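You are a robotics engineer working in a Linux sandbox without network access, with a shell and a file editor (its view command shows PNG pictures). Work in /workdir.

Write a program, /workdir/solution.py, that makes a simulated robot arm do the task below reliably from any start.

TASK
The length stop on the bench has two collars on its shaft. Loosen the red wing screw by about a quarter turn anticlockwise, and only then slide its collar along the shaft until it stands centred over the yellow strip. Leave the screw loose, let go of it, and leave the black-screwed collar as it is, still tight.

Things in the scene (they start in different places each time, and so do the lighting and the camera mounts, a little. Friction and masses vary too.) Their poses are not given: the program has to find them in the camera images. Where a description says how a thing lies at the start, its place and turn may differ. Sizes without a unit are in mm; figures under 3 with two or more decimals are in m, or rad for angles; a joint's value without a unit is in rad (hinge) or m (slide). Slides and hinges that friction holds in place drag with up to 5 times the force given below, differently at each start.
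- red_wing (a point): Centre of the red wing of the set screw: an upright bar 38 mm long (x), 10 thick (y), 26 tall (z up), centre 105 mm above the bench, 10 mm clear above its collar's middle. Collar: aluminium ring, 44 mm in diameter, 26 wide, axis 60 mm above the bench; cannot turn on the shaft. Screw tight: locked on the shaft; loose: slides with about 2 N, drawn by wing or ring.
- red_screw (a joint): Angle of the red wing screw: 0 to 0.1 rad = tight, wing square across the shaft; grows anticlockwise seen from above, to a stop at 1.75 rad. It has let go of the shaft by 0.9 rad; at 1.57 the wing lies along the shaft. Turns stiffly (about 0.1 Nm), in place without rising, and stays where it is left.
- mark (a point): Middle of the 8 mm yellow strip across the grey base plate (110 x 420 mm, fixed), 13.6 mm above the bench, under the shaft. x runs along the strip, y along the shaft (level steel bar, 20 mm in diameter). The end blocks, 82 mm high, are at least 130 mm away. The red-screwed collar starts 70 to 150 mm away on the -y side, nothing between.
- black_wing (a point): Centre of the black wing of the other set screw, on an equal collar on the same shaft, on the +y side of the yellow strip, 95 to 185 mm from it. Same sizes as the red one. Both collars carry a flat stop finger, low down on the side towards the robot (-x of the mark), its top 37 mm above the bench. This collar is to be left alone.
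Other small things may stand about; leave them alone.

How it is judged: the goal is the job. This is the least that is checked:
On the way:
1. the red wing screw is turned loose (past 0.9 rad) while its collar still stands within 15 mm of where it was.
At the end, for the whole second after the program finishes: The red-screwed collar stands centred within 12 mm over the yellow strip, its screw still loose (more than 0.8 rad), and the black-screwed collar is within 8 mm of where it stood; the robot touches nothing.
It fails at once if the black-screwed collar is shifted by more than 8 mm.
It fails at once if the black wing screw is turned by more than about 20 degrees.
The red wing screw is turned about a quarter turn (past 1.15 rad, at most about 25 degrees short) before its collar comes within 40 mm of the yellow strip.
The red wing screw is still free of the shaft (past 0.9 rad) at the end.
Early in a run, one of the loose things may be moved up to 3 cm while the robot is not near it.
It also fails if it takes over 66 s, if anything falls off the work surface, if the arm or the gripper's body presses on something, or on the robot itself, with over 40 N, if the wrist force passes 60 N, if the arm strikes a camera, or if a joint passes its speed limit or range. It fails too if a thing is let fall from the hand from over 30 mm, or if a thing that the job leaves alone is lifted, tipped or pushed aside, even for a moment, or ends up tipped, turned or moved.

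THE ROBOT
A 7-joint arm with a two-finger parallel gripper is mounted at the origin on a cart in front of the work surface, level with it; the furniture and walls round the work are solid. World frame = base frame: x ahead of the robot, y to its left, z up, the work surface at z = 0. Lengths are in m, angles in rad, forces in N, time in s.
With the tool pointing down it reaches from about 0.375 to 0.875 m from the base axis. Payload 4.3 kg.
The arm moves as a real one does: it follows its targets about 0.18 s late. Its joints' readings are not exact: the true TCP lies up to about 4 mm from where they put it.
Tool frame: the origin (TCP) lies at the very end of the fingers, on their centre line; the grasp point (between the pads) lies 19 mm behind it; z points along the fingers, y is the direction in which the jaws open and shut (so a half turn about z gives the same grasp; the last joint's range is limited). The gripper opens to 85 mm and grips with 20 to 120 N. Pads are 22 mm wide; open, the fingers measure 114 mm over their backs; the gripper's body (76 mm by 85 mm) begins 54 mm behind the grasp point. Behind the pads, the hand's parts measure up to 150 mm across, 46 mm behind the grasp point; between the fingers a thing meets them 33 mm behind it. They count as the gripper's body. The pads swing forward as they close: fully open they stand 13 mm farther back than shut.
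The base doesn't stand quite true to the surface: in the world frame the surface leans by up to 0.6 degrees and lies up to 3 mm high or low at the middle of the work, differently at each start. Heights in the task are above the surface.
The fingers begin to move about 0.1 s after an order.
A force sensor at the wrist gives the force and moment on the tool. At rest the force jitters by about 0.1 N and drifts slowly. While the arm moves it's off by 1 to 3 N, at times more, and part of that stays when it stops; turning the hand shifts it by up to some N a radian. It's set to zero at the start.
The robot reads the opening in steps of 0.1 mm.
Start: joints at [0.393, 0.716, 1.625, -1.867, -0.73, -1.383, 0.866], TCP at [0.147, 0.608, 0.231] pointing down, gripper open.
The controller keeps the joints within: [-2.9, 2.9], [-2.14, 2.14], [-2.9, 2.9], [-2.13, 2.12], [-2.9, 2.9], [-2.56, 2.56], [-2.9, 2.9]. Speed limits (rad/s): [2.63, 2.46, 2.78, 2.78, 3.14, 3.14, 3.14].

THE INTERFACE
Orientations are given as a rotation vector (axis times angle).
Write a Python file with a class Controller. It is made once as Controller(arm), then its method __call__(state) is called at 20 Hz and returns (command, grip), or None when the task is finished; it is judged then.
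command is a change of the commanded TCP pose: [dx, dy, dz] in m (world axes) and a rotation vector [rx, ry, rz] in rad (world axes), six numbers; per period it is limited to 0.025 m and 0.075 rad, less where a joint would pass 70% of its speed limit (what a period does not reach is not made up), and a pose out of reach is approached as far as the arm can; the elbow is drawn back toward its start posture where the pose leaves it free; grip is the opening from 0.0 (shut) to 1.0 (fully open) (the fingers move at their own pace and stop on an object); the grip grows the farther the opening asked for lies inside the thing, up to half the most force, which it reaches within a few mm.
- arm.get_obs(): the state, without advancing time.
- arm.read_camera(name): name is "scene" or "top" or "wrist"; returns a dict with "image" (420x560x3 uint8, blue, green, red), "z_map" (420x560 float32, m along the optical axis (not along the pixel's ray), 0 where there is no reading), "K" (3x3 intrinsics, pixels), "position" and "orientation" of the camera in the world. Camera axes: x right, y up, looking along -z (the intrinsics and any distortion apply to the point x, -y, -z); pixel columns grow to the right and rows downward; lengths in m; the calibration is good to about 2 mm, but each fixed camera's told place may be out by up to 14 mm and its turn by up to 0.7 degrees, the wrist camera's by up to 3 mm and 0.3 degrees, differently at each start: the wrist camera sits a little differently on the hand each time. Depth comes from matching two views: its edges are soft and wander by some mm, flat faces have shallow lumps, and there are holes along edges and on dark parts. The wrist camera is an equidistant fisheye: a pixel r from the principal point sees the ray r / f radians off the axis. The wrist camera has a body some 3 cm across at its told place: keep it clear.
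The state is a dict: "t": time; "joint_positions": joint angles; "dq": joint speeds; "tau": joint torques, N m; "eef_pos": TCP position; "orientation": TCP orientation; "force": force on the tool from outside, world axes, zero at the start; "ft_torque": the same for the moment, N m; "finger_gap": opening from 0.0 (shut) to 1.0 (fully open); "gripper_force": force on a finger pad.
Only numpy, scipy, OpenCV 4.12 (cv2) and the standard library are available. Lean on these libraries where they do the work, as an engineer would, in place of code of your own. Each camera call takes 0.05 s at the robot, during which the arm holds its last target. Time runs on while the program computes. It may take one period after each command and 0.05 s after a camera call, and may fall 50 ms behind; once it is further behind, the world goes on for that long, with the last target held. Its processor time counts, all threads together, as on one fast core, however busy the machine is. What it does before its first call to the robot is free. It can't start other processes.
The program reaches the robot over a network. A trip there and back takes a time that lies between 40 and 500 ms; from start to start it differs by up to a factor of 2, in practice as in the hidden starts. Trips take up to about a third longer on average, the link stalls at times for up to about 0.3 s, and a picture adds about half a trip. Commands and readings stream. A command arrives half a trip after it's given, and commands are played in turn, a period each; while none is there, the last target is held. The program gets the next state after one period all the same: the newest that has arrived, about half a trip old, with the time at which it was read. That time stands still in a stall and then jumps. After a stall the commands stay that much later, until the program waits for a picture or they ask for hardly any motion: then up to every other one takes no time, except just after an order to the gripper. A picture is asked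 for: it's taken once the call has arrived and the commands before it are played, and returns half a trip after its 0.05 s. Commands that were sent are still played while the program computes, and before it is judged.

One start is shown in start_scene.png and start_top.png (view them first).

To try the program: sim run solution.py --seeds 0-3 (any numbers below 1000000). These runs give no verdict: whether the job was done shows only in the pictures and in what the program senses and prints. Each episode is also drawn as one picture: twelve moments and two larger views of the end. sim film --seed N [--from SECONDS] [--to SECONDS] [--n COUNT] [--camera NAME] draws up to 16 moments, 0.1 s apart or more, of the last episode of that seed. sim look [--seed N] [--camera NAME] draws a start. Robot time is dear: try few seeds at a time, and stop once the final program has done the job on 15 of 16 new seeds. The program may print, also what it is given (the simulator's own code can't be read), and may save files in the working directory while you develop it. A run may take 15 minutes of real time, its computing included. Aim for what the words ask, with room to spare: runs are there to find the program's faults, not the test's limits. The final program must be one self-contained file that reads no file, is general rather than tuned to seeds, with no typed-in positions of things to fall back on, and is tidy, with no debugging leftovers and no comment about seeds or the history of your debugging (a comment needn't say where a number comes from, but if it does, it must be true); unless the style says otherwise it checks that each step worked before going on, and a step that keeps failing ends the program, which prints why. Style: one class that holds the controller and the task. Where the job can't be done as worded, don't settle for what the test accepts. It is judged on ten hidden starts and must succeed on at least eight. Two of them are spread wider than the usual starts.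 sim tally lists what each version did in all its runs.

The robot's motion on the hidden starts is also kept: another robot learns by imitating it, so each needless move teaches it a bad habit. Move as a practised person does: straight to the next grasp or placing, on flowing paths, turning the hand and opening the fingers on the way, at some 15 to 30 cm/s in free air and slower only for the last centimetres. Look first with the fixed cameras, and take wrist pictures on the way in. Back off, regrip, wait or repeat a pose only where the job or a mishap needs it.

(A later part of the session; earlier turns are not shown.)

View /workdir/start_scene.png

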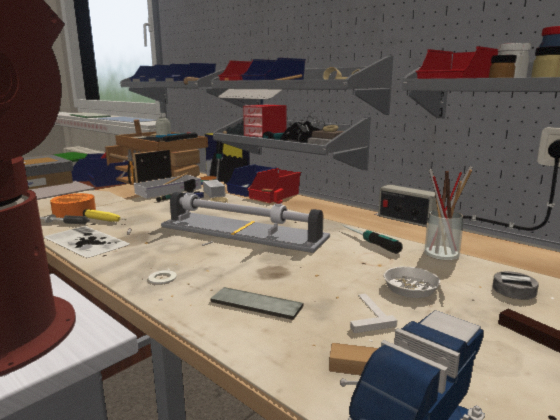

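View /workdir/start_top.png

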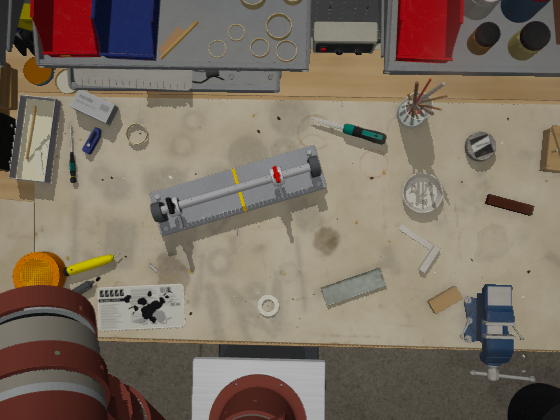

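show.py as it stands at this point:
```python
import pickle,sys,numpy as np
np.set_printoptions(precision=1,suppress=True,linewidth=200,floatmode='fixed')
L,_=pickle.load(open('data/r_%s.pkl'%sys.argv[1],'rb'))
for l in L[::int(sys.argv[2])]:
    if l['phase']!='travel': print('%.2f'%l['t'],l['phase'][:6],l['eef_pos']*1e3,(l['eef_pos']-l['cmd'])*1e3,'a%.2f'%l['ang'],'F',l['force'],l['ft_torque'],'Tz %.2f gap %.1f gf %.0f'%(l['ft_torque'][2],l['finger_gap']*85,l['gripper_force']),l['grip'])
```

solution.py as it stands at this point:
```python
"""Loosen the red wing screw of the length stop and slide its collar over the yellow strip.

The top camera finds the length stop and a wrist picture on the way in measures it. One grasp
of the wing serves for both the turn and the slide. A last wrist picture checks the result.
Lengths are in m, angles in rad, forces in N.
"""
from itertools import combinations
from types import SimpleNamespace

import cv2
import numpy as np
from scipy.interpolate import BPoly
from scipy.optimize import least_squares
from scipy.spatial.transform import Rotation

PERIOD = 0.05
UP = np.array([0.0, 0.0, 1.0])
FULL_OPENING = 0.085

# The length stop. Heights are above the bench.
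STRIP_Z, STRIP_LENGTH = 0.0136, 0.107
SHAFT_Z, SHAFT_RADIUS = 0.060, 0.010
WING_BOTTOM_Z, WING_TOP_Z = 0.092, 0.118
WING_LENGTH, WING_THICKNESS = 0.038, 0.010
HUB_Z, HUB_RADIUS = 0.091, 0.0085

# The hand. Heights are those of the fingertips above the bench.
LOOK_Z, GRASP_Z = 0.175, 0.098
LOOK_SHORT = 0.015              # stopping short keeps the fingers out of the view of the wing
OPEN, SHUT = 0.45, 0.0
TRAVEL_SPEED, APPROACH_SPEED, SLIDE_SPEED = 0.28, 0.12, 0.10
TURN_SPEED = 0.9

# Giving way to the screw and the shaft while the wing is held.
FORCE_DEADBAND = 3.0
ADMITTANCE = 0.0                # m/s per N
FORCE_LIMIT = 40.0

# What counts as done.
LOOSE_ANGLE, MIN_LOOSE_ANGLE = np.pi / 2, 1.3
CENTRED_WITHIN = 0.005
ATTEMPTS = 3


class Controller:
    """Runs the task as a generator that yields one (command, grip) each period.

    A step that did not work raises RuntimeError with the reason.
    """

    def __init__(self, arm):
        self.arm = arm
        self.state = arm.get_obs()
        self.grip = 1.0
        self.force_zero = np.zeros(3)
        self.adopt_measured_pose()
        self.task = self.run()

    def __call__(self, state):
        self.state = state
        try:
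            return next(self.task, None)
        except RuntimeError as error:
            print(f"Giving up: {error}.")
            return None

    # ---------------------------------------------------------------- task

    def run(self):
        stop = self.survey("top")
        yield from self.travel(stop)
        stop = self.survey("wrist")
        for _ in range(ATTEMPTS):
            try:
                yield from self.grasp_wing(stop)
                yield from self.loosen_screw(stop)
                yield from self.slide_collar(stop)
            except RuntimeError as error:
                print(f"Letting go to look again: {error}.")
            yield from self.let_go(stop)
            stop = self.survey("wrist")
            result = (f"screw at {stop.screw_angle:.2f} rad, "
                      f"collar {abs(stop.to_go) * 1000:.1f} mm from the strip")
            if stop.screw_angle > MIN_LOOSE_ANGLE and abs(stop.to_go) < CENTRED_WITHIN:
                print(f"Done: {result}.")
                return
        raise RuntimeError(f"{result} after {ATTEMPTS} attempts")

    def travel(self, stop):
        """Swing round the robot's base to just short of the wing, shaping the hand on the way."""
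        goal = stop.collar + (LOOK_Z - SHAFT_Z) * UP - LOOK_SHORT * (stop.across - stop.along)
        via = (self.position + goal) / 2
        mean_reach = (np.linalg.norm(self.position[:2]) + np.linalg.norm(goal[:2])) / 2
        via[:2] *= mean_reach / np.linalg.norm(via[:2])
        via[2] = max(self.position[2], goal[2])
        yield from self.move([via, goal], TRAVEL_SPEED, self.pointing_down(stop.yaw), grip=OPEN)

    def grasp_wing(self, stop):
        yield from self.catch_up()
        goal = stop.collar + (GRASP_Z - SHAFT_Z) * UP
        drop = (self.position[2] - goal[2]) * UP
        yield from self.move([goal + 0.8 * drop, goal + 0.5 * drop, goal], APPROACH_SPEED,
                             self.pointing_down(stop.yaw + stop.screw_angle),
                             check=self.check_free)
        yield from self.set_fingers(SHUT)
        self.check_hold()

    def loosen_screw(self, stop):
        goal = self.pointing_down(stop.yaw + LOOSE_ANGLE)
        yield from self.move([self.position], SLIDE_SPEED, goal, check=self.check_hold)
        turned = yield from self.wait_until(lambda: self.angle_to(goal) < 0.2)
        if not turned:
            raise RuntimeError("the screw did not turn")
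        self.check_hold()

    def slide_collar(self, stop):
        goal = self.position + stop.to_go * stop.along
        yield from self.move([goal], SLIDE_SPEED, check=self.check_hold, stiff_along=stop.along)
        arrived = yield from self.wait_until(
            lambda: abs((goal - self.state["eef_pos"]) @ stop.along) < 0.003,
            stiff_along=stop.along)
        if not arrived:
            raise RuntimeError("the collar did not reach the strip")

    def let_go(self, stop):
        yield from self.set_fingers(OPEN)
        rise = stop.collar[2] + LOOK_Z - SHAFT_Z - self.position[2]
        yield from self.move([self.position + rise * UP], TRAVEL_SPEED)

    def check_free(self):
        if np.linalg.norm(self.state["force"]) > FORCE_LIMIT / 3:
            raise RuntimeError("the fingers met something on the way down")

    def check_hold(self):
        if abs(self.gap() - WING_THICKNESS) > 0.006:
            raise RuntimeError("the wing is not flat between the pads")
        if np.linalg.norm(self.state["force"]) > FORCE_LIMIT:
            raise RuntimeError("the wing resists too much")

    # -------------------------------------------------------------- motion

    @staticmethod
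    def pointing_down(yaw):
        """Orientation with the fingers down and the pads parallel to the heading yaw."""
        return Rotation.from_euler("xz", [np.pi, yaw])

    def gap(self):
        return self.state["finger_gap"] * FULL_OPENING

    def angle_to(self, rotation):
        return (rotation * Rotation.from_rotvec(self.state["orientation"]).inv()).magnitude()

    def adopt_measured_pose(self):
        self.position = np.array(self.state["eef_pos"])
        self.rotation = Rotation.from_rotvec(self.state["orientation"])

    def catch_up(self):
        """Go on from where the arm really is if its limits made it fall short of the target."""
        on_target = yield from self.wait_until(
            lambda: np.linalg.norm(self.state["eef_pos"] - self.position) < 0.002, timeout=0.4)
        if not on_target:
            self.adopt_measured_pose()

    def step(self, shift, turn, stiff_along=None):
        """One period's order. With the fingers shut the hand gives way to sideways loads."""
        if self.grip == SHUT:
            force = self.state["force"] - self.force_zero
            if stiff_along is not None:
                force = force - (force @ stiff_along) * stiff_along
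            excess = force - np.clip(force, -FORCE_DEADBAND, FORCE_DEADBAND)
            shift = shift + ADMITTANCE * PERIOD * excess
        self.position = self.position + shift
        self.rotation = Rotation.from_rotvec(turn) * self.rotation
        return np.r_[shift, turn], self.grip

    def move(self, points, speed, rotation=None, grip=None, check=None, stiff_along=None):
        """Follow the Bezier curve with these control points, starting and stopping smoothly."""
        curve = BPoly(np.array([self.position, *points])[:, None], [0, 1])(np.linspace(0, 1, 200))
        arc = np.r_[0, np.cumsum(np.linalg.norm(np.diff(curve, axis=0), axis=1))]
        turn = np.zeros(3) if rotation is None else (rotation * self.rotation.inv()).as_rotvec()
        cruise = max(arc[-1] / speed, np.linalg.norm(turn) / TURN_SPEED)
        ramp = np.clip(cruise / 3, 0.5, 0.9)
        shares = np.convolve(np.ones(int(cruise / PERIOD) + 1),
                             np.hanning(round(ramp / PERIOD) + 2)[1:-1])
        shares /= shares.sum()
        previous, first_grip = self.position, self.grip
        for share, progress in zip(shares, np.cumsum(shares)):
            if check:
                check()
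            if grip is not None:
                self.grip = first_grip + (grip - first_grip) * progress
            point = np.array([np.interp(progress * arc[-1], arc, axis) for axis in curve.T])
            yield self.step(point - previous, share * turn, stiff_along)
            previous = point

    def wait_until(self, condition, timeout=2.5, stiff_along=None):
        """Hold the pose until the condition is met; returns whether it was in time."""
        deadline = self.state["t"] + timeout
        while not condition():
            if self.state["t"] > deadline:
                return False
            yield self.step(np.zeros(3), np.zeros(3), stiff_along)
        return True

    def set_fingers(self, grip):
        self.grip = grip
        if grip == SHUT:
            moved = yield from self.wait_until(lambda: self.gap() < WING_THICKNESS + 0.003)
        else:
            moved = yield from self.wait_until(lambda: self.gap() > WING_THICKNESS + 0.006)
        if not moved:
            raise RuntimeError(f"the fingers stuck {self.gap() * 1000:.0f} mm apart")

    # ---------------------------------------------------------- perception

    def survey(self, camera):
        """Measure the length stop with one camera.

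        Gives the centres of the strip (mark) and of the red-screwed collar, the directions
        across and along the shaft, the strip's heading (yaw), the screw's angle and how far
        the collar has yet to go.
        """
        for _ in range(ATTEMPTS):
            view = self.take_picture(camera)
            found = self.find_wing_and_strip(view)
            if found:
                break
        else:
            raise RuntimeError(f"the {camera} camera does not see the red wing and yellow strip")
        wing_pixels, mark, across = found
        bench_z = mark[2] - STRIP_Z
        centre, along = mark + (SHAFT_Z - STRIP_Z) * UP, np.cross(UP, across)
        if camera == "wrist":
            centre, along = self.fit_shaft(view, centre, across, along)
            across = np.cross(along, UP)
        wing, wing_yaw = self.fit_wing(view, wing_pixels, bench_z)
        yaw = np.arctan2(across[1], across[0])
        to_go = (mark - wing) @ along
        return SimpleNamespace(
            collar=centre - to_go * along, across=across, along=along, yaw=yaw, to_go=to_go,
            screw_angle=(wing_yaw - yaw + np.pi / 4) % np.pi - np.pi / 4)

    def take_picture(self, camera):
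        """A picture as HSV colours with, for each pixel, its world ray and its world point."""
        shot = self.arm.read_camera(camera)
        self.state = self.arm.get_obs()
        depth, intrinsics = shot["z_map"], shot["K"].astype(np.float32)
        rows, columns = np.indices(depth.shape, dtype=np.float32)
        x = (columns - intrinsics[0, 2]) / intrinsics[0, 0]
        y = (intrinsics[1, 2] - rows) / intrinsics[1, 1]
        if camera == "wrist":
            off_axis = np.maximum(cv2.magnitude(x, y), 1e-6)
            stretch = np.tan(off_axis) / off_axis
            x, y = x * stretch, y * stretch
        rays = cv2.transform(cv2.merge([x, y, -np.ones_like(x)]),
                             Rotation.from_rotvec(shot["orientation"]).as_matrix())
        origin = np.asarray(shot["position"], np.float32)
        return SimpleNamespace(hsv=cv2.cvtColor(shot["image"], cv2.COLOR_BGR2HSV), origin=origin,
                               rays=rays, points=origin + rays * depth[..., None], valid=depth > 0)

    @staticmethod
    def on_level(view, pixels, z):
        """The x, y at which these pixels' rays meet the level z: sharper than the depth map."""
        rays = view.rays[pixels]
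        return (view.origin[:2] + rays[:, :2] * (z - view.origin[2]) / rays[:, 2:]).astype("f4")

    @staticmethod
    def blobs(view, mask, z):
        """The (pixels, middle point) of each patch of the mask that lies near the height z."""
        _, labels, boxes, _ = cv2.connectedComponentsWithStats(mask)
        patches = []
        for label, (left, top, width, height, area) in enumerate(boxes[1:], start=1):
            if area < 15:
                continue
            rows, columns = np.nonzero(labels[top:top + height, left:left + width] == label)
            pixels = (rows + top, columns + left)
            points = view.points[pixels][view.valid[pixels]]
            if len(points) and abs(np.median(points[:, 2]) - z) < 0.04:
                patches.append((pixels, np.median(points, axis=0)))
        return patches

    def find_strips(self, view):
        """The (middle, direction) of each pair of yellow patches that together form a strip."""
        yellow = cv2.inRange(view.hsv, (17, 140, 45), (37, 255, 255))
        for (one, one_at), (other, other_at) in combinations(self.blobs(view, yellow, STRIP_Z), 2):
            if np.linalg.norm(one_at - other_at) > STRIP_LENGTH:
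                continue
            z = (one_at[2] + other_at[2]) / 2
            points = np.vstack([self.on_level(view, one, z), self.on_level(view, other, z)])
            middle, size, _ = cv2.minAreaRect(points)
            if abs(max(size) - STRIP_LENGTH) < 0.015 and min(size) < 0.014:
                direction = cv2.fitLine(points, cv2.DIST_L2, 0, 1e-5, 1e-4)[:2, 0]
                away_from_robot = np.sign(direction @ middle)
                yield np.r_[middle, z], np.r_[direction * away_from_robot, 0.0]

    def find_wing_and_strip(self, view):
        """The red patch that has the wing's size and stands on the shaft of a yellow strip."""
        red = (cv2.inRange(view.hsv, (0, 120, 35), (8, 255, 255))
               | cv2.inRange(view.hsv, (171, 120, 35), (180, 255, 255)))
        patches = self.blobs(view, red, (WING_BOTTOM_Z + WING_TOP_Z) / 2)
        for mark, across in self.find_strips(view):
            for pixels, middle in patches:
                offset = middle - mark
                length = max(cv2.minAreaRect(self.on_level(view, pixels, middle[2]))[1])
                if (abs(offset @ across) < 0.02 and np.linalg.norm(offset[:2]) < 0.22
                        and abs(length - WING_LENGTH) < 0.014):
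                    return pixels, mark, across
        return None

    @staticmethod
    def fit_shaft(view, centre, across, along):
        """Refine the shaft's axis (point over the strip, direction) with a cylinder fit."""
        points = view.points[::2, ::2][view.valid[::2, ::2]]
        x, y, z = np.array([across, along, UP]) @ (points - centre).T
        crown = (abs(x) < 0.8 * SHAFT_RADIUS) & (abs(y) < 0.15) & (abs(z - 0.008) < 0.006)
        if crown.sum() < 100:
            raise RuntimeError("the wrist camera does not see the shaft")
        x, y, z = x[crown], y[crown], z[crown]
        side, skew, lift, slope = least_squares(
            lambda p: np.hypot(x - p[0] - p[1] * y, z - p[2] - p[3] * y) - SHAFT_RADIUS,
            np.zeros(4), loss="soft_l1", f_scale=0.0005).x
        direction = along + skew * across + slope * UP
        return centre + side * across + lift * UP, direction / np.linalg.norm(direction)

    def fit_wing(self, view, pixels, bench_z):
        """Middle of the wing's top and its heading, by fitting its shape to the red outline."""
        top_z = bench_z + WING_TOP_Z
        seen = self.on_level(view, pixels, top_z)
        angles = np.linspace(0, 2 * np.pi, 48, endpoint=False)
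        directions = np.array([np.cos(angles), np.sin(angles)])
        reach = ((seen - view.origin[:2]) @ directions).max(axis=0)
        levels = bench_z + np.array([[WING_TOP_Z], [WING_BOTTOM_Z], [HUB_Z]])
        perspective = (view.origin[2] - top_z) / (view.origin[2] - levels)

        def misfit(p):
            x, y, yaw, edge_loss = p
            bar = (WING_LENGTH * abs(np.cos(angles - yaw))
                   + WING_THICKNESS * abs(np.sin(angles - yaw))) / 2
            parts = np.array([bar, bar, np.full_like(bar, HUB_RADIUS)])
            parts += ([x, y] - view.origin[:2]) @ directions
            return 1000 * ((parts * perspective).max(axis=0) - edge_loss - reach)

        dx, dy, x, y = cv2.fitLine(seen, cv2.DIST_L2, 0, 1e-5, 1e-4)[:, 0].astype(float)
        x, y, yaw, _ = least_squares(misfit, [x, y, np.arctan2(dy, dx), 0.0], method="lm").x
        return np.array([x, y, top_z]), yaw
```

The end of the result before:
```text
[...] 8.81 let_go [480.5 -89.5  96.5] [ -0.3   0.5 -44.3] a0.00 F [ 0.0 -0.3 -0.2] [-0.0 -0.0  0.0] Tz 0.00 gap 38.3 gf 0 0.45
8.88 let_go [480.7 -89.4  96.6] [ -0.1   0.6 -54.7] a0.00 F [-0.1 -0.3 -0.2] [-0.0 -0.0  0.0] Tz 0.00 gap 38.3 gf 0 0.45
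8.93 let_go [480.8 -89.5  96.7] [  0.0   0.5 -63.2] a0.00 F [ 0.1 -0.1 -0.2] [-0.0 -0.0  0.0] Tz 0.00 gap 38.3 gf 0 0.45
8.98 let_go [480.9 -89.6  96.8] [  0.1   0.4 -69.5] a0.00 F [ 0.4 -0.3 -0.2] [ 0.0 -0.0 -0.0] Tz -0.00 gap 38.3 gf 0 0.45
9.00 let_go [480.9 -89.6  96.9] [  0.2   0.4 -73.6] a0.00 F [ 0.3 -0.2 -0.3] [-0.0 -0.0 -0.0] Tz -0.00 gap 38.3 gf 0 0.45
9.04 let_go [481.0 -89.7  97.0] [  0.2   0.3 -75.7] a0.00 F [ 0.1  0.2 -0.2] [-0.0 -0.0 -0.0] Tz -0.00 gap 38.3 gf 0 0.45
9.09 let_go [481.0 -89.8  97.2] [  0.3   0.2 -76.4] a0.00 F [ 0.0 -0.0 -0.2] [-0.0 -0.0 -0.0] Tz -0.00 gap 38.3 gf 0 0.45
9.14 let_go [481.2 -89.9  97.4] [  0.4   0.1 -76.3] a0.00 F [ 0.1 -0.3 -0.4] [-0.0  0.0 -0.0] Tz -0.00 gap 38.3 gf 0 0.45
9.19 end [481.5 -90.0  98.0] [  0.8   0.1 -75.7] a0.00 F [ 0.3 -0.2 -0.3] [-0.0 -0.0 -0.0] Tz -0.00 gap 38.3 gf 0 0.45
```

```bash
cd /workdir; python3 - <<'E'
import pickle,numpy as np
np.set_printoptions(precision=2,suppress=True,linewidth=200)
for i in (92920,19571):
    L,_=pickle.load(open('data/r_%s.pkl'%i,'rb'))
    for l in L[::8]: print(l['phase'][:5],l['eef_pos'],l['joint_positions'])
s=open('solution.py').read()
s=s.replace("OPEN, SHUT = 0.45, 0.0","OPEN, SHUT = 0.45, 0.1")
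s=s.replace("ADMITTANCE = 0.0                # m/s per N","ADMITTANCE = np.array([4e-5, 4e-5, 1.5e-5])     # m/s per N")
s=s.replace("""set_fingers(SHUT)
        self.check_hold()
""","""set_fingers(SHUT)
        self.check_hold()
        # The arm stops a little off its target height; left so, it would bear on the screw.
        yield self.step((self.state["eef_pos"] - self.position) * UP, np.zeros(3))
""")
open('solution.py','w').write(s)
E
cat solution.py tail.py | sed 's/^ATTEMPTS = 3/ATTEMPTS = 1/' > dev.py; sim run dev.py --seeds 2-3; python3 show.py 92920 3|tail -n +13;python3 show.py 19571 3|tail -n +13
```

```text
trave [0.15 0.61 0.23] [ 0.39  0.72  1.62 -1.87 -0.73 -1.38  0.87]
trave [0.15 0.61 0.23] [ 0.39  0.72  1.62 -1.87 -0.73 -1.38  0.87]
trave [0.15 0.61 0.23] [ 0.39  0.72  1.62 -1.87 -0.73 -1.38  0.87]
trave [0.18 0.58 0.23] [ 0.3   0.69  1.64 -1.91 -0.7  -1.35  0.88]
trave [0.26 0.52 0.23] [ 0.07  0.62  1.67 -2.   -0.65 -1.28  0.9 ]
trave [0.33 0.45 0.23] [-0.14  0.56  1.69 -2.06 -0.6  -1.22  0.9 ]
trave [0.41 0.36 0.22] [-0.36  0.49  1.66 -2.11 -0.54 -1.14  0.85]
trave [0.47 0.27 0.21] [-0.51  0.44  1.56 -2.12 -0.51 -1.08  0.79]
trave [0.51 0.18 0.2 ] [-0.64  0.45  1.49 -2.11 -0.52 -1.06  0.76]
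grasp [0.57 0.05 0.19] [-0.79  0.52  1.37 -2.04 -0.58 -1.07  0.75]
grasp [0.57 0.05 0.19] [-0.79  0.52  1.37 -2.04 -0.58 -1.07  0.75]
grasp [0.57 0.04 0.18] [-0.79  0.55  1.35 -2.04 -0.62 -1.05  0.74]
grasp [0.57 0.04 0.13] [-0.74  0.62  1.27 -2.08 -0.73 -0.99  0.76]
grasp [0.57 0.04 0.1 ] [-0.71  0.66  1.21 -2.1  -0.79 -0.95  0.77]
loose [0.57 0.04 0.1 ] [-0.7   0.67  1.21 -2.1  -0.79 -0.95  0.77]
loose [0.57 0.04 0.1 ] [-0.7   0.67  1.21 -2.1  -0.79 -0.95  0.77]
loose [0.57 0.04 0.1 ] [-0.7   0.67  1.21 -2.1  -0.8  -0.95  0.74]
let_g [0.57 0.04 0.1 ] [-0.73  0.68  1.25 -2.11 -0.82 -0.97  0.47]
let_g [0.57 0.04 0.1 ] [-0.75  0.7   1.29 -2.11 -0.83 -0.98  0.19]
let_g [0.57 0.04 0.1 ] [-0.75  0.7   1.29 -2.11 -0.84 -0.99  0.16]
trave [0.15 0.61 0.23] [ 0.39  0.72  1.62 -1.87 -0.73 -1.38  0.87]
trave [0.15 0.61 0.23] [ 0.39  0.72  1.62 -1.87 -0.73 -1.38  0.87]
trave [0.15 0.61 0.23] [ 0.39  0.71  1.62 -1.87 -0.73 -1.38  0.87]
trave [0.17 0.58 0.23] [ 0.31  0.68  1.65 -1.92 -0.7  -1.35  0.88]
trave [0.24 0.5  0.23] [ 0.05  0.58  1.72 -2.06 -0.61 -1.25  0.89]
trave [0.31 0.41 0.23] [-0.04  0.29  1.4  -2.12 -0.34 -1.    0.6 ]
trave [0.36 0.32 0.22] [ 0.1   0.2   0.9  -2.12 -0.2  -0.9   0.33]
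trave [0.4  0.21 0.21] [ 0.13  0.19  0.57 -2.12 -0.14 -0.86  0.16]
trave [0.43 0.11 0.2 ] [ 0.02  0.21  0.41 -2.12 -0.12 -0.82  0.05]
trave [0.44 0.   0.19] [-0.15  0.26  0.32 -2.1  -0.11 -0.8  -0.05]
grasp [ 0.46 -0.09  0.18] [-0.28  0.33  0.25 -2.04 -0.11 -0.79 -0.12]
grasp [ 0.46 -0.09  0.18] [-0.28  0.33  0.25 -2.04 -0.11 -0.79 -0.12]
grasp [ 0.47 -0.09  0.16] [-0.29  0.37  0.25 -2.02 -0.13 -0.77 -0.12]
grasp [ 0.49 -0.09  0.13] [-0.28  0.44  0.25 -2.03 -0.17 -0.69 -0.11]
grasp [ 0.48 -0.09  0.1 ] [-0.26  0.49  0.23 -2.05 -0.19 -0.62 -0.11]
loose [ 0.48 -0.09  0.1 ] [-0.26  0.49  0.23 -2.05 -0.19 -0.62 -0.11]
loose [ 0.48 -0.09  0.1 ] [-0.26  0.49  0.23 -2.05 -0.19 -0.62 -0.12]
let_g [ 0.48 -0.09  0.1 ] [-0.29  0.49  0.27 -2.06 -0.22 -0.62 -0.27]
let_g [ 0.48 -0.09  0.1 ] [-0.34  0.47  0.33 -2.09 -0.26 -0.62 -0.56]
let_g [ 0.48 -0.09  0.1 ] [-0.35  0.47  0.34 -2.09 -0.27 -0.62 -0.6 ]
end [ 0.48 -0.09  0.1 ] [-0.35  0.47  0.35 -2.09 -0.27 -0.62 -0.61]
seed 2: ran (15.05 s)
  peaks (forces smoothed over 0.04 s; joint_speed as a share of its limit): {'wrist_N': 43.95, 'joint_speed': 0.27}
  printed:
    0.51 top [0.584  0.0407 0.0735] yaw 0.115 slope 0.0000 togo 0.1417 screw 0.049 lag [ 0. -0.  0.]
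    4.68 wrist [0.5734 0.0392 0.059 ] yaw 0.105 slope 0.0099 togo 0.1412 screw 0.080 lag [-0.0002  0.0017  0.0008]
    Letting go to look again: the wing resists too much.
    13.54 wrist [0.5601 0.1816 0.0599] yaw 0.108 slope 0.0129 togo -0.0010 screw 1.562 lag [ 0.0001 -0.0012 -0.0005]
    Done: screw at 1.56 rad, collar 1.0 mm from the strip.
    id 92920 travel 3.4s F3 | grasp_ 2.1s F2 | loosen 2.6s F15 | slide_ 1.8s F38 | let_go 1.5s F44 | end 0.1s F0
    qmax [0.79 0.74 1.69 2.12 0.85 1.38 0.9 ] dq [0.6 0.2 0.3 0.2 0.3 0.2 0.8]
seed 3: ran (15.07 s)
  peaks (forces smoothed over 0.04 s; joint_speed as a share of its limit): {'wrist_N': 53.35, 'joint_speed': 0.62}
  printed:
    0.46 top [ 0.4765 -0.1007  0.0601] yaw 0.150 slope 0.0000 togo 0.1147 screw 0.090 lag [0.0001 0.     0.0003]
    4.83 wrist [ 0.4808 -0.09    0.0587] yaw 0.142 slope 0.0032 togo 0.1147 screw 0.069 lag [-0.0003  0.002   0.0006]
    13.53 wrist [0.4645 0.0234 0.0588] yaw 0.145 slope 0.0008 togo 0.0030 screw 1.571 lag [-0.0004  0.0002 -0.0001]
    Done: screw at 1.57 rad, collar 3.0 mm from the strip.
    id 19571 travel 3.7s F3 | grasp_ 2.1s F3 | loosen 2.4s F36 | slide_ 2.1s F52 | let_go 1.3s F54 | end 0.1s F1
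    qmax [0.4  0.72 1.74 2.12 0.73 1.38 1.48] dq [0.7 1.  1.7 0.4 1.  0.9 1.1]
seed 2 drawn, picture: /workdir/pics/film_16_2.png
seed 3 drawn, picture: /workdir/pics/film_16_3.png
2 run
6.62 grasp_ [573.4  39.9  98.4] [0.1 0.7 1.4] a0.00 F [-0.4 -0.5 -0.1] [ 0.0 -0.0 -0.0] Tz -0.01 gap 30.0 gf 0 0.1
6.71 grasp_ [573.9  39.9  98.4] [0.5 0.6 1.4] a0.00 F [ 0.0 -0.2 -0.2] [ 0.0 -0.0  0.0] Tz 0.00 gap 17.5 gf 0 0.1
6.84 loosen [574.0  39.7  98.3] [ 0.7  0.5 -0.1] a0.00 F [-2.6  1.1 13.2] [ 0.4  0.5 -0.2] Tz -0.20 gap 9.2 gf 35 0.1
7.03 loosen [574.0  39.6  98.3] [ 0.7  0.4 -0.1] a0.04 F [-2.4  1.1 14.1] [ 0.4  0.5 -0.2] Tz -0.20 gap 9.2 gf 35 0.1
7.18 loosen [574.0  39.6  98.3] [ 0.7  0.4 -0.1] a0.14 F [-2.5  0.9 14.2] [ 0.4  0.5 -0.2] Tz -0.21 gap 9.2 gf 35 0.1
7.38 loosen [574.0  39.6  98.3] [ 0.7  0.4 -0.2] a0.26 F [-2.4  0.9 14.1] [ 0.4  0.5 -0.2] Tz -0.21 gap 9.2 gf 35 0.1
7.52 loosen [574.0  39.6  98.3] [ 0.7  0.4 -0.2] a0.40 F [-2.4  0.9 14.1] [ 0.4  0.5 -0.2] Tz -0.21 gap 9.2 gf 35 0.1
7.67 loosen [574.0  39.6  98.3] [ 0.7  0.4 -0.2] a0.52 F [-2.0  0.7 14.2] [ 0.3  0.4 -0.4] Tz -0.37 gap 9.2 gf 36 0.1
7.78 loosen [574.1  40.1  98.5] [ 0.7  0.9 -0.1] a0.63 F [-4.5 -4.5  2.9] [-0.7  0.7 -0.4] Tz -0.39 gap 9.2 gf 35 0.1
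7.96 loosen [573.9  40.7  98.6] [0.6 1.5 0.1] a0.67 F [-0.3 -6.4 -8.7] [-1.1 -0.1 -0.4] Tz -0.39 gap 9.2 gf 34 0.1
8.12 loosen [573.9  40.9  98.6] [0.6 1.7 0.0] a0.67 F [ 0.1 -6.9 -2.3] [-1.2  0.1 -0.4] Tz -0.38 gap 9.2 gf 35 0.1
8.27 loosen [573.9  41.1  98.5] [ 0.6  2.0 -0.0] a0.68 F [-1.8 -4.5 -1.4] [-0.8  0.3 -0.4] Tz -0.38 gap 9.2 gf 35 0.1
8.42 loosen [573.9  41.6  98.5] [ 0.6  2.4 -0.0] a0.68 F [-0.7 -2.9 -2.3] [-0.3  0.2 -0.4] Tz -0.37 gap 9.2 gf 35 0.1
8.57 loosen [574.0  41.8  98.5] [ 0.6  2.7 -0.0] a0.68 F [-0.0 -2.1 -3.6] [-0.2  0.1 -0.4] Tz -0.38 gap 9.2 gf 35 0.1
8.71 loosen [574.0  41.9  98.5] [ 0.7  2.7 -0.0] a0.66 F [ 0.8 -1.8 -4.5] [-0.2 -0.1 -0.4] Tz -0.38 gap 9.2 gf 34 0.1
8.88 loosen [574.2  41.9  98.5] [0.8 2.7 0.0] a0.56 F [ 1.3 -1.5 -4.9] [-0.2 -0.4 -0.4] Tz -0.38 gap 9.2 gf 34 0.1
9.02 loosen [574.2  41.9  98.6] [0.9 2.8 0.0] a0.46 F [ 1.8 -1.5 -5.7] [-0.1 -0.6 -0.4] Tz -0.38 gap 9.2 gf 34 0.1
9.12 loosen [574.3  42.0  98.6] [1.0 2.8 0.0] a0.37 F [ 3.5 -1.6 -6.3] [-0.1 -0.7 -0.4] Tz -0.38 gap 9.2 gf 34 0.1
9.21 loosen [574.4  42.0  98.6] [1.0 2.8 0.1] a0.29 F [ 4.8 -1.1 -8.6] [-0.1 -0.9 -0.4] Tz -0.38 gap 9.2 gf 34 0.1
9.33 slide_ [574.5  42.1  98.6] [1.1 2.8 0.1] a0.18 F [ 5.6 -1.1 -8.0] [-0.1 -1.1 -0.4] Tz -0.38 gap 9.2 gf 34 0.1
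9.60 slide_ [574.6  42.2  98.6] [1.5 0.2 0.1] a0.03 F [ 6.2 -1.4 -8.7] [-0.0 -1.3 -0.4] Tz -0.37 gap 9.2 gf 34 0.1
9.75 slide_ [574.6  42.2  98.6] [ 2.5 -9.5 -0.0] a0.01 F [ 6.3 -0.7 -8.9] [ 0.0 -1.3 -0.4] Tz -0.37 gap 9.2 gf 34 0.1
9.89 slide_ [574.6  42.2  98.6] [  4.0 -23.6  -0.1] a0.01 F [ 6.1 -0.3 -9.4] [ 0.1 -1.3 -0.4] Tz -0.38 gap 9.2 gf 34 0.1
10.07 slide_ [574.6  42.2  98.6] [  5.5 -38.2  -0.3] a0.01 F [ 6.0 -0.3 -9.6] [ 0.1 -1.3 -0.4] Tz -0.37 gap 9.2 gf 34 0.1
10.22 slide_ [574.6  42.2  98.6] [  7.0 -52.7  -0.4] a0.01 F [ 6.1 -0.2 -9.6] [ 0.1 -1.3 -0.4] Tz -0.37 gap 9.2 gf 34 0.1
10.38 slide_ [574.4  45.4  98.6] [  8.3 -64.0  -0.5] a0.01 F [ 2.6 -1.9 -7.1] [-0.2 -0.6 -0.3] Tz -0.32 gap 9.2 gf 34 0.1
10.53 slide_ [573.1  57.7  98.5] [  8.5 -66.2  -0.7] a0.01 F [-2.0 -2.0  2.4] [-0.4  0.4 -0.4] Tz -0.36 gap 9.2 gf 35 0.1
10.63 slide_ [571.7  68.0  98.6] [  8.7 -70.4  -0.8] a0.00 F [ 1.9 -2.1  5.0] [-0.3 -0.4 -0.4] Tz -0.37 gap 9.2 gf 36 0.1
10.78 slide_ [569.7  82.6  98.7] [  8.2 -70.3  -0.8] a0.01 F [ 9.4 -1.0  3.0] [-0.1 -1.9 -0.4] Tz -0.37 gap 9.2 gf 36 0.1
10.93 slide_ [567.5  97.4  98.8] [  7.4 -69.6  -0.9] a0.01 F [22.5  0.0  6.9] [ 0.3 -4.6 -0.4] Tz -0.38 gap 9.2 gf 37 0.1
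11.04 slide_ [565.9 109.1  99.0] [  6.7 -67.7  -0.8] a0.01 F [25.4  1.1 -2.1] [ 0.4 -5.1 -0.4] Tz -0.39 gap 9.2 gf 36 0.1
11.27 let_go [563.1 129.4  99.6] [  4.0 -49.8  -0.2] a0.01 F [ 28.5   1.6 -31.6] [ 0.4 -5.5 -0.3] Tz -0.32 gap 9.2 gf 33 0.45
11.43 let_go [561.2 144.5  99.8] [  2.1 -34.7  -0.0] a0.01 F [ 30.7   2.1 -31.5] [ 0.4 -5.8 -0.3] Tz -0.30 gap 9.2 gf 33 0.45
11.57 let_go [559.6 157.6  99.8] [  0.5 -21.5   0.0] a0.01 F [ 30.6   1.5 -30.6] [ 0.5 -5.8 -0.3] Tz -0.31 gap 9.2 gf 33 0.45
11.72 let_go [558.2 168.9  99.9] [ -0.8 -10.3   0.1] a0.01 F [ 31.0   2.4 -30.7] [ 0.5 -6.0 -0.3] Tz -0.28 gap 9.2 gf 33 0.45
11.88 let_go [557.1 178.0 100.0] [-1.9 -1.1  0.2] a0.01 F [ 31.0   2.0 -30.0] [ 0.5 -5.9 -0.3] Tz -0.32 gap 9.2 gf 33 0.45
12.01 let_go [555.8 179.9  99.9] [-3.2  0.7 -0.9] a0.01 F [-0.0 -0.2  0.3] [0.0 0.0 0.0] Tz 0.00 gap 24.9 gf 0 0.45
12.14 let_go [556.0 180.1  99.9] [ -3.0   1.0 -13.2] a0.01 F [ 0.1 -0.0 -0.4] [-0.0  0.0 -0.0] Tz -0.00 gap 38.2 gf 0 0.45
12.32 let_go [557.8 180.8 100.3] [ -1.2   1.6 -42.0] a0.00 F [ 0.1 -0.1  0.1] [ 0.0 -0.0  0.0] Tz 0.00 gap 38.3 gf 0 0.45
12.47 let_go [558.1 180.6 100.0] [ -1.0   1.4 -66.9] a0.00 F [-0.0 -0.4 -0.1] [-0.0 -0.0  0.0] Tz 0.01 gap 38.3 gf 0 0.45
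12.61 let_go [558.0 180.5  99.9] [ -1.0   1.3 -73.9] a0.00 F [ 0.0 -0.2 -0.2] [ 0.0 -0.0  0.0] Tz 0.00 gap 38.3 gf 0 0.45
6.72 grasp_ [479.9 -89.7  98.9] [-0.8  0.3  2.2] a0.00 F [-0.1 -0.0 -0.5] [-0.0 -0.0  0.0] Tz 0.00 gap 38.3 gf 0 0.1
6.94 grasp_ [481.7 -89.5  97.9] [1.0 0.5 0.0] a0.00 F [-1.1  3.0  1.2] [ 0.7  0.2 -0.0] Tz -0.04 gap 10.2 gf 2 0.1
7.09 loosen [481.7 -89.7  97.8] [ 1.0  0.3 -0.1] a0.01 F [ 0.4  1.1 13.1] [ 0.3 -0.1 -0.1] Tz -0.14 gap 9.2 gf 34 0.1
7.23 loosen [481.7 -89.8  97.8] [ 1.0  0.2 -0.1] a0.06 F [ 0.7  1.2 12.9] [ 0.3 -0.1 -0.1] Tz -0.13 gap 9.2 gf 34 0.1
7.32 loosen [481.7 -89.8  97.8] [ 1.0  0.2 -0.1] a0.18 F [ 0.7  1.3 12.7] [ 0.3 -0.2 -0.1] Tz -0.14 gap 9.2 gf 34 0.1
7.51 loosen [481.7 -89.8  97.8] [ 1.0  0.2 -0.1] a0.31 F [ 0.6  1.2 12.6] [ 0.3 -0.2 -0.1] Tz -0.14 gap 9.2 gf 34 0.1
7.66 loosen [481.7 -89.8  97.8] [ 1.0  0.2 -0.1] a0.44 F [ 0.6  1.2 12.7] [ 0.3 -0.2 -0.2] Tz -0.15 gap 9.2 gf 34 0.1
7.83 loosen [481.7 -90.1  97.8] [ 0.9 -0.0 -0.2] a0.54 F [ 3.5  1.0 13.9] [ 0.4 -0.7 -0.1] Tz -0.15 gap 9.2 gf 34 0.1
7.97 loosen [481.7 -89.6  97.8] [ 0.9  0.4 -0.2] a0.60 F [ 0.6 -1.3 14.5] [-0.3 -0.2 -0.1] Tz -0.15 gap 9.2 gf 34 0.1
8.12 loosen [481.6 -89.2  97.8] [ 0.8  0.8 -0.3] a0.61 F [ 1.2 -1.5 13.7] [-0.2 -0.2 -0.1] Tz -0.15 gap 9.2 gf 34 0.1
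8.28 loosen [481.4 -89.0  97.8] [ 0.7  1.0 -0.3] a0.61 F [-0.5  1.6 14.7] [ 0.2 -0.0 -0.2] Tz -0.16 gap 9.2 gf 34 0.1
8.44 loosen [481.4 -89.1  97.8] [ 0.6  1.0 -0.4] a0.61 F [-1.7  0.9 15.7] [ 0.1  0.4 -0.2] Tz -0.16 gap 9.2 gf 34 0.1
8.59 loosen [481.3 -88.9  97.7] [ 0.5  1.1 -0.4] a0.61 F [-5.2  3.2 19.5] [ 0.5  1.1 -0.2] Tz -0.17 gap 9.2 gf 35 0.1
8.71 loosen [481.2 -88.8  97.7] [ 0.5  1.2 -0.5] a0.63 F [-7.8  4.8 21.3] [ 0.8  1.6 -0.2] Tz -0.18 gap 9.2 gf 35 0.1
8.88 loosen [481.0 -88.6  97.6] [ 0.4  1.4 -0.6] a0.57 F [-12.5   5.5  25.8] [ 1.1  2.5 -0.2] Tz -0.19 gap 9.2 gf 36 0.1
9.00 loosen [480.9 -88.6  97.6] [ 0.3  1.4 -0.7] a0.51 F [-14.7   6.6  28.9] [ 1.3  3.0 -0.2] Tz -0.20 gap 9.2 gf 36 0.1
9.14 loosen [480.7 -88.5  97.6] [ 0.1  1.5 -0.8] a0.39 F [-15.0   7.7  27.9] [ 1.4  3.0 -0.2] Tz -0.20 gap 9.2 gf 36 0.1
9.29 loosen [480.5 -88.5  97.6] [ 0.0  1.5 -0.9] a0.25 F [-17.4   8.5  30.4] [ 1.6  3.2 -0.2] Tz -0.20 gap 9.2 gf 36 0.1
9.46 slide_ [480.2 -88.4  97.6] [ 0.0  0.2 -0.9] a0.12 F [-18.3   8.5  29.9] [ 1.6  3.4 -0.2] Tz -0.19 gap 9.2 gf 36 0.1
9.60 slide_ [480.1 -88.4  97.6] [ 1.0 -7.2 -1.0] a0.05 F [-18.4   8.6  29.2] [ 1.6  3.4 -0.2] Tz -0.20 gap 9.2 gf 36 0.1
9.73 slide_ [480.0 -88.4  97.6] [  3.0 -20.7  -1.1] a0.01 F [-17.7   8.2  27.5] [ 1.5  3.3 -0.2] Tz -0.19 gap 9.2 gf 36 0.1
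9.92 slide_ [480.0 -88.4  97.6] [  5.1 -35.5  -1.1] a0.00 F [-17.1   8.4  24.3] [ 1.5  3.2 -0.2] Tz -0.19 gap 9.2 gf 36 0.1
10.00 slide_ [479.9 -88.4  97.6] [  7.3 -50.3  -1.2] a0.00 F [-16.9   8.4  22.5] [ 1.5  3.1 -0.2] Tz -0.19 gap 9.2 gf 35 0.1
10.11 slide_ [479.9 -88.0  97.7] [  9.5 -64.7  -1.2] a0.00 F [-15.9  -3.3  16.2] [-0.9  2.9 -0.2] Tz -0.17 gap 9.2 gf 35 0.1
10.33 slide_ [477.9 -77.8  97.9] [  9.6 -69.3  -1.1] a0.00 F [-3.1 -3.4 -0.1] [-0.6  0.2 -0.1] Tz -0.08 gap 9.2 gf 33 0.1
10.48 slide_ [475.9 -64.5  98.2] [  9.7 -70.8  -0.8] a0.00 F [ -2.3  -2.5 -22.2] [-0.6 -0.1 -0.1] Tz -0.06 gap 9.2 gf 31 0.1
10.68 slide_ [473.0 -45.0  98.3] [  8.5 -63.3  -0.7] a0.00 F [ -1.6  -2.6 -23.9] [-0.6 -0.2 -0.1] Tz -0.11 gap 9.2 gf 31 0.1
10.83 slide_ [470.8 -30.2  98.4] [  7.0 -53.4  -0.6] a0.00 F [ -1.5  -1.6 -24.7] [-0.6 -0.2 -0.1] Tz -0.11 gap 9.2 gf 31 0.1
10.97 slide_ [468.7 -16.2  98.4] [  5.0 -39.8  -0.5] a0.00 F [ -0.3  -2.5 -25.4] [-0.6 -0.2 -0.1] Tz -0.12 gap 9.2 gf 31 0.1
11.03 slide_ [468.0 -11.4  98.4] [  4.3 -35.0  -0.5] a0.00 F [ -1.4  -2.0 -25.9] [-0.5 -0.2 -0.1] Tz -0.13 gap 9.2 gf 31 0.1
11.29 slide_ [464.8  10.1  98.7] [  1.1 -13.5  -0.1] a0.00 F [ -2.9  -2.4 -44.9] [-0.6  0.1 -0.0] Tz -0.03 gap 9.2 gf 29 0.1
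11.39 slide_ [463.7  17.2  98.8] [ 0.0 -6.4  0.1] a0.00 F [ -3.0  -2.1 -50.3] [-0.5  0.2 -0.1] Tz -0.06 gap 9.0 gf 28 0.1
11.57 let_go [462.8  23.4  98.8] [-0.9 -0.2  0.2] a0.00 F [ -4.7  -1.8 -53.2] [-0.5  0.5 -0.1] Tz -0.09 gap 9.0 gf 28 0.45
11.71 let_go [462.8  23.9  98.8] [-0.9  0.3  0.2] a0.00 F [ -4.8  -1.2 -52.9] [-0.4  0.6 -0.0] Tz -0.04 gap 9.0 gf 28 0.45
11.86 let_go [462.8  23.9  98.8] [-0.9  0.3  0.2] a0.00 F [ -5.2  -0.6 -52.6] [-0.2  0.7 -0.0] Tz -0.02 gap 9.0 gf 28 0.45
12.04 let_go [462.9  23.8  98.9] [-0.8  0.2  0.3] a0.00 F [-5.7 -0.3 -5.7] [ 0.0  0.9 -0.0] Tz -0.01 gap 10.5 gf 3 0.45
12.19 let_go [463.9  23.7  99.5] [ 0.2  0.1 -2.3] a0.00 F [-0.1 -0.1  0.1] [-0.0 -0.0  0.0] Tz 0.00 gap 32.2 gf 0 0.45
12.34 let_go [463.9  23.8  99.6] [  0.2   0.2 -21.0] a0.00 F [-0.2 -0.2 -0.2] [-0.0 -0.0  0.0] Tz 0.01 gap 38.3 gf 0 0.45
12.48 let_go [463.9  24.0  99.6] [  0.2   0.4 -52.2] a0.00 F [-0.2 -0.1 -0.3] [-0.0 -0.0  0.0] Tz 0.01 gap 38.3 gf 0 0.45
12.60 let_go [463.9  24.0  99.6] [  0.2   0.4 -70.9] a0.00 F [-0.2 -0.1 -0.1] [ 0.0 -0.0  0.0] Tz 0.00 gap 38.3 gf 0 0.45
12.75 let_go [463.9  24.0  99.7] [  0.2   0.4 -74.1] a0.00 F [-0.2 -0.4 -0.4] [-0.0 -0.0  0.0] Tz 0.00 gap 38.3 gf 0 0.45
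```

```bash
cd /workdir; sed -i 's/^OPEN, SHUT = 0.45, 0.1$/OPEN, SHUT = 0.45, 0.113/; s/= 0.28, 0.12, 0.10/= 0.28, 0.12, 0.08/' solution.py; grep -n "^OPEN\|^TRAVEL\|^ADMIT" solution.py
cat solution.py tail.py | sed 's/^ATTEMPTS = 3/ATTEMPTS = 1/' > dev.py; sim run dev.py --seeds 2-3; python3 show.py 92920 5|tail -n +8;python3 show.py 19571 5|tail -n +8
```

```text
30:OPEN, SHUT = 0.45, 0.113
31:TRAVEL_SPEED, APPROACH_SPEED, SLIDE_SPEED = 0.28, 0.12, 0.08
36:ADMITTANCE = np.array([4e-5, 4e-5, 1.5e-5])     # m/s per N
seed 2: ran (15.37 s)
  peaks (forces smoothed over 0.04 s; joint_speed as a share of its limit): {'wrist_N': 43.22, 'joint_speed': 0.27}
  printed:
    0.51 top [0.584  0.0407 0.0735] yaw 0.115 slope 0.0000 togo 0.1417 screw 0.049 lag [ 0. -0.  0.]
    4.68 wrist [0.5734 0.0392 0.059 ] yaw 0.105 slope 0.0099 togo 0.1412 screw 0.080 lag [-0.0002  0.0017  0.0008]
    Letting go to look again: the wing resists too much.
    13.82 wrist [0.5608 0.176  0.0598] yaw 0.107 slope 0.0131 togo 0.0044 screw 1.541 lag [ 0.0002 -0.0012 -0.0005]
    Done: screw at 1.54 rad, collar 4.4 mm from the strip.
    id 92920 travel 3.4s F3 | grasp_ 2.1s F2 | loosen 2.6s F12 | slide_ 2.1s F40 | let_go 1.5s F44 | end 0.1s F0
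    qmax [0.79 0.73 1.69 2.12 0.85 1.38 0.9 ] dq [0.6 0.2 0.3 0.2 0.3 0.2 0.8]
seed 3: ran (15.36 s)
  peaks (forces smoothed over 0.04 s; joint_speed as a share of its limit): {'wrist_N': 35.4, 'joint_speed': 0.62}
  printed:
    0.46 top [ 0.4765 -0.1007  0.0601] yaw 0.150 slope 0.0000 togo 0.1147 screw 0.090 lag [0.0001 0.     0.0003]
    4.83 wrist [ 0.4808 -0.09    0.0587] yaw 0.142 slope 0.0032 togo 0.1147 screw 0.069 lag [-0.0003  0.002   0.0006]
    13.82 wrist [0.4646 0.0237 0.0589] yaw 0.147 slope 0.0009 togo 0.0023 screw 1.572 lag [-0.0005 -0.0003  0.    ]
    Done: screw at 1.57 rad, collar 2.3 mm from the strip.
    id 19571 travel 3.7s F3 | grasp_ 2.1s F1 | loosen 2.4s F35 | slide_ 2.4s F36 | let_go 1.4s F16 | end 0.1s F0
    qmax [0.4  0.72 1.74 2.12 0.73 1.38 1.48] dq [0.7 1.  1.7 0.4 1.  0.9 1.1]
seed 2 drawn, picture: /workdir/pics/film_18_2.png
seed 3 drawn, picture: /workdir/pics/film_18_3.png
2 run
6.62 grasp_ [573.4  39.9  98.4] [0.1 0.7 1.4] a0.00 F [-0.4 -0.5 -0.1] [ 0.0 -0.0 -0.0] Tz -0.01 gap 30.0 gf 0 0.113
6.79 loosen [574.0  39.7  98.3] [ 0.6  0.5 -0.0] a0.00 F [-0.4  1.6  4.7] [ 0.4  0.1 -0.1] Tz -0.11 gap 9.9 gf 10 0.113
7.08 loosen [574.0  39.5  98.3] [ 0.7  0.3 -0.2] a0.06 F [-1.9  1.1 10.9] [ 0.3  0.4 -0.1] Tz -0.12 gap 9.9 gf 11 0.113
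7.38 loosen [574.0  39.5  98.3] [ 0.7  0.3 -0.2] a0.26 F [-2.0  1.0 10.9] [ 0.3  0.4 -0.1] Tz -0.11 gap 9.9 gf 11 0.113
7.62 loosen [574.0  39.5  98.3] [ 0.7  0.3 -0.2] a0.48 F [-1.6  0.8 11.3] [ 0.3  0.3 -0.2] Tz -0.18 gap 9.9 gf 13 0.113
7.83 loosen [574.0  40.7  98.5] [0.7 1.4 0.0] a0.65 F [-3.6 -6.5 -2.7] [-0.9  0.6 -0.4] Tz -0.38 gap 9.9 gf 18 0.113
8.12 loosen [573.9  40.9  98.5] [ 0.6  1.7 -0.0] a0.67 F [ 0.2 -7.0 -0.6] [-1.2 -0.0 -0.4] Tz -0.38 gap 9.9 gf 18 0.113
8.37 loosen [573.9  41.4  98.4] [ 0.6  2.2 -0.1] a0.68 F [-1.5 -3.3  0.1] [-0.5  0.2 -0.4] Tz -0.38 gap 9.9 gf 17 0.113
8.62 loosen [574.0  41.9  98.4] [ 0.6  2.7 -0.1] a0.67 F [-0.6 -2.1 -2.1] [-0.2  0.0 -0.4] Tz -0.38 gap 9.9 gf 17 0.113
8.88 loosen [574.1  41.9  98.5] [ 0.8  2.7 -0.0] a0.56 F [ 1.0 -1.6 -2.6] [-0.2 -0.3 -0.4] Tz -0.38 gap 9.9 gf 17 0.113
9.07 loosen [574.3  41.9  98.5] [ 0.9  2.8 -0.0] a0.41 F [ 2.8 -2.0 -3.8] [-0.1 -0.6 -0.4] Tz -0.38 gap 9.9 gf 17 0.113
9.23 loosen [574.4  42.0  98.5] [ 1.0  2.8 -0.0] a0.27 F [ 4.3 -0.5 -5.4] [-0.1 -0.8 -0.4] Tz -0.38 gap 9.9 gf 17 0.113
9.60 slide_ [574.6  42.1  98.5] [ 1.3  1.5 -0.0] a0.03 F [ 5.7 -1.5 -6.0] [-0.0 -1.1 -0.4] Tz -0.37 gap 9.9 gf 17 0.113
9.84 slide_ [574.6  42.1  98.5] [  2.6 -10.9  -0.1] a0.01 F [ 5.6 -0.6 -6.5] [ 0.0 -1.2 -0.4] Tz -0.37 gap 9.9 gf 17 0.113
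10.12 slide_ [574.6  42.1  98.5] [  4.6 -30.2  -0.3] a0.01 F [ 5.6 -0.5 -6.8] [ 0.1 -1.1 -0.4] Tz -0.37 gap 9.9 gf 17 0.113
10.38 slide_ [574.5  42.9  98.5] [  6.6 -48.9  -0.5] a0.01 F [ 4.7 -1.3 -6.2] [-0.1 -1.0 -0.4] Tz -0.35 gap 9.9 gf 16 0.113
10.58 slide_ [573.4  54.2  98.5] [  7.5 -57.1  -0.7] a0.01 F [ 0.3 -2.3  0.5] [-0.3 -0.0 -0.4] Tz -0.37 gap 9.9 gf 17 0.113
10.82 slide_ [570.6  74.0  98.7] [  6.8 -56.8  -0.6] a0.00 F [ 9.9 -1.3 -3.4] [ 0.0 -2.0 -0.3] Tz -0.34 gap 9.9 gf 17 0.113
11.04 slide_ [568.2  91.2  98.8] [  6.3 -59.1  -0.7] a0.01 F [17.2 -0.0 -0.9] [ 0.2 -3.4 -0.4] Tz -0.35 gap 9.9 gf 19 0.113
11.38 slide_ [564.3 117.5  99.5] [  4.2 -51.7  -0.3] a0.01 F [ 27.9   0.2 -18.8] [ 0.3 -5.3 -0.3] Tz -0.31 gap 9.9 gf 20 0.113
11.62 let_go [562.1 134.1  99.8] [  2.5 -40.7   0.1] a0.01 F [ 31.4   1.7 -31.0] [ 0.3 -5.8 -0.3] Tz -0.27 gap 9.9 gf 20 0.45
11.88 let_go [560.0 152.2  99.9] [  0.4 -22.6   0.2] a0.01 F [ 30.5   1.2 -28.5] [ 0.3 -5.6 -0.3] Tz -0.28 gap 9.9 gf 19 0.45
12.09 let_go [558.0 168.6 100.0] [-1.6 -6.2  0.3] a0.01 F [ 29.8   2.2 -28.0] [ 0.3 -5.7 -0.3] Tz -0.27 gap 9.9 gf 20 0.45
12.37 let_go [555.9 175.7  99.8] [-3.7  0.9 -3.0] a0.01 F [-0.1 -0.1 -0.2] [-0.0  0.0 -0.0] Tz -0.00 gap 37.7 gf 0 0.45
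12.61 let_go [558.5 176.2 100.1] [ -1.1   1.4 -42.1] a0.00 F [-0.0 -0.4 -0.2] [ 0.0 -0.0  0.0] Tz 0.00 gap 38.3 gf 0 0.45
12.78 let_go [558.5 176.1  99.9] [ -1.1   1.3 -73.1] a0.00 F [-0.0 -0.0 -0.0] [ 0.0 -0.0  0.0] Tz 0.00 gap 38.3 gf 0 0.45
6.67 grasp_ [479.6 -89.8 100.6] [-1.2  0.2  3.9] a0.00 F [ 0.2  0.3 -0.5] [-0.0  0.0 -0.0] Tz -0.00 gap 38.3 gf 0 0.113
6.99 loosen [481.7 -89.5  97.9] [ 0.9  0.5 -0.0] a0.00 F [0.5 0.5 4.4] [ 0.1 -0.1 -0.1] Tz -0.13 gap 9.8 gf 9 0.113
7.23 loosen [481.7 -89.8  97.8] [ 0.9  0.2 -0.1] a0.06 F [2.0 1.3 9.7] [ 0.3 -0.4 -0.1] Tz -0.13 gap 9.8 gf 10 0.113
7.46 loosen [481.7 -89.8  97.8] [ 0.9  0.2 -0.1] a0.27 F [1.9 1.4 9.6] [ 0.4 -0.4 -0.1] Tz -0.13 gap 9.8 gf 10 0.113
7.74 loosen [481.7 -89.9  97.8] [ 0.9  0.1 -0.2] a0.48 F [1.7 1.3 8.5] [ 0.4 -0.3 -0.2] Tz -0.15 gap 9.8 gf 10 0.113
7.97 loosen [481.7 -89.6  97.7] [ 0.9  0.4 -0.3] a0.60 F [ 0.8 -1.3 14.6] [-0.3 -0.3 -0.1] Tz -0.14 gap 9.8 gf 11 0.113
8.23 loosen [481.5 -89.1  97.7] [ 0.7  0.9 -0.3] a0.61 F [ 0.5  1.7 13.9] [ 0.3 -0.2 -0.1] Tz -0.15 gap 9.8 gf 11 0.113
8.49 loosen [481.3 -89.0  97.6] [ 0.6  1.0 -0.5] a0.61 F [-2.4  2.9 17.0] [ 0.6  0.5 -0.2] Tz -0.17 gap 9.8 gf 11 0.113
8.71 loosen [481.2 -88.8  97.5] [ 0.4  1.2 -0.6] a0.63 F [-7.3  5.3 21.7] [ 1.0  1.5 -0.2] Tz -0.18 gap 9.8 gf 12 0.113
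8.98 loosen [480.9 -88.6  97.5] [ 0.3  1.4 -0.8] a0.52 F [-13.1   6.6  28.7] [ 1.3  2.9 -0.2] Tz -0.19 gap 9.8 gf 13 0.113
9.19 loosen [480.6 -88.5  97.4] [ 0.0  1.5 -0.9] a0.34 F [-15.2   8.4  29.4] [ 1.5  3.0 -0.2] Tz -0.20 gap 9.8 gf 13 0.113
9.46 slide_ [480.1 -88.4  97.4] [-0.1  0.5 -1.0] a0.12 F [-17.6   8.6  29.7] [ 1.6  3.3 -0.2] Tz -0.19 gap 9.8 gf 13 0.113
9.68 slide_ [479.9 -88.5  97.4] [  1.6 -12.3  -1.2] a0.02 F [-17.4   8.0  26.2] [ 1.5  3.3 -0.2] Tz -0.18 gap 9.8 gf 13 0.113
9.97 slide_ [479.8 -88.5  97.4] [  4.5 -31.8  -1.3] a0.00 F [-16.1   7.7  20.8] [ 1.4  3.0 -0.2] Tz -0.18 gap 9.8 gf 12 0.113
10.11 slide_ [479.8 -88.2  97.5] [  7.4 -51.1  -1.3] a0.00 F [-15.8   1.3  15.6] [ 0.1  3.0 -0.2] Tz -0.18 gap 9.8 gf 12 0.113
10.43 slide_ [477.1 -73.6  98.0] [  7.4 -56.1  -0.9] a0.00 F [ -2.7  -2.8 -15.3] [-0.5  0.1 -0.1] Tz -0.09 gap 9.8 gf 9 0.113
10.73 slide_ [473.8 -50.2  98.8] [  7.0 -52.3  -0.1] a0.00 F [ -4.0  -2.6 -17.5] [-0.5  0.7 -0.1] Tz -0.07 gap 9.8 gf 8 0.113
10.97 slide_ [471.0 -31.3  99.0] [  6.7 -50.7   0.1] a0.00 F [ -4.8  -3.0 -15.8] [-0.5  0.8 -0.1] Tz -0.07 gap 9.8 gf 8 0.113
11.12 slide_ [469.5 -21.1  99.1] [  5.8 -44.7   0.2] a0.00 F [ -5.4  -2.3 -17.1] [-0.5  0.9 -0.1] Tz -0.08 gap 9.8 gf 8 0.113
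11.44 slide_ [466.1   1.8  99.1] [  2.5 -21.8   0.3] a0.00 F [ -6.5  -2.7 -14.7] [-0.5  1.0 -0.1] Tz -0.07 gap 9.8 gf 8 0.113
11.71 slide_ [463.4  19.9  99.1] [-0.2 -3.7  0.3] a0.00 F [ -6.7  -2.2 -13.5] [-0.5  1.1 -0.1] Tz -0.09 gap 9.8 gf 8 0.113
11.96 let_go [462.7  24.5  99.1] [-0.9  0.9  0.3] a0.00 F [ -6.7  -2.4 -13.0] [-0.4  1.1 -0.1] Tz -0.09 gap 9.8 gf 9 0.45
12.24 let_go [462.8  24.5  99.1] [-0.9  0.9  0.3] a0.00 F [ -6.9  -1.0 -12.3] [-0.1  1.2 -0.1] Tz -0.07 gap 9.8 gf 8 0.45
12.48 let_go [463.7  24.8  99.3] [ 0.1  1.2 -2.7] a0.00 F [-0.2 -0.1 -0.1] [-0.0 -0.0  0.0] Tz 0.01 gap 35.5 gf 0 0.45
12.70 let_go [463.7  24.8  99.3] [  0.1   1.2 -42.4] a0.00 F [-0.3 -0.2 -0.2] [-0.0 -0.0 -0.0] Tz -0.00 gap 38.3 gf 0 0.45
12.97 let_go [463.7  24.8  99.3] [  0.1   1.2 -73.4] a0.00 F [-0.1 -0.1 -0.2] [-0.0 -0.0  0.0] Tz 0.00 gap 38.3 gf 0 0.45
```

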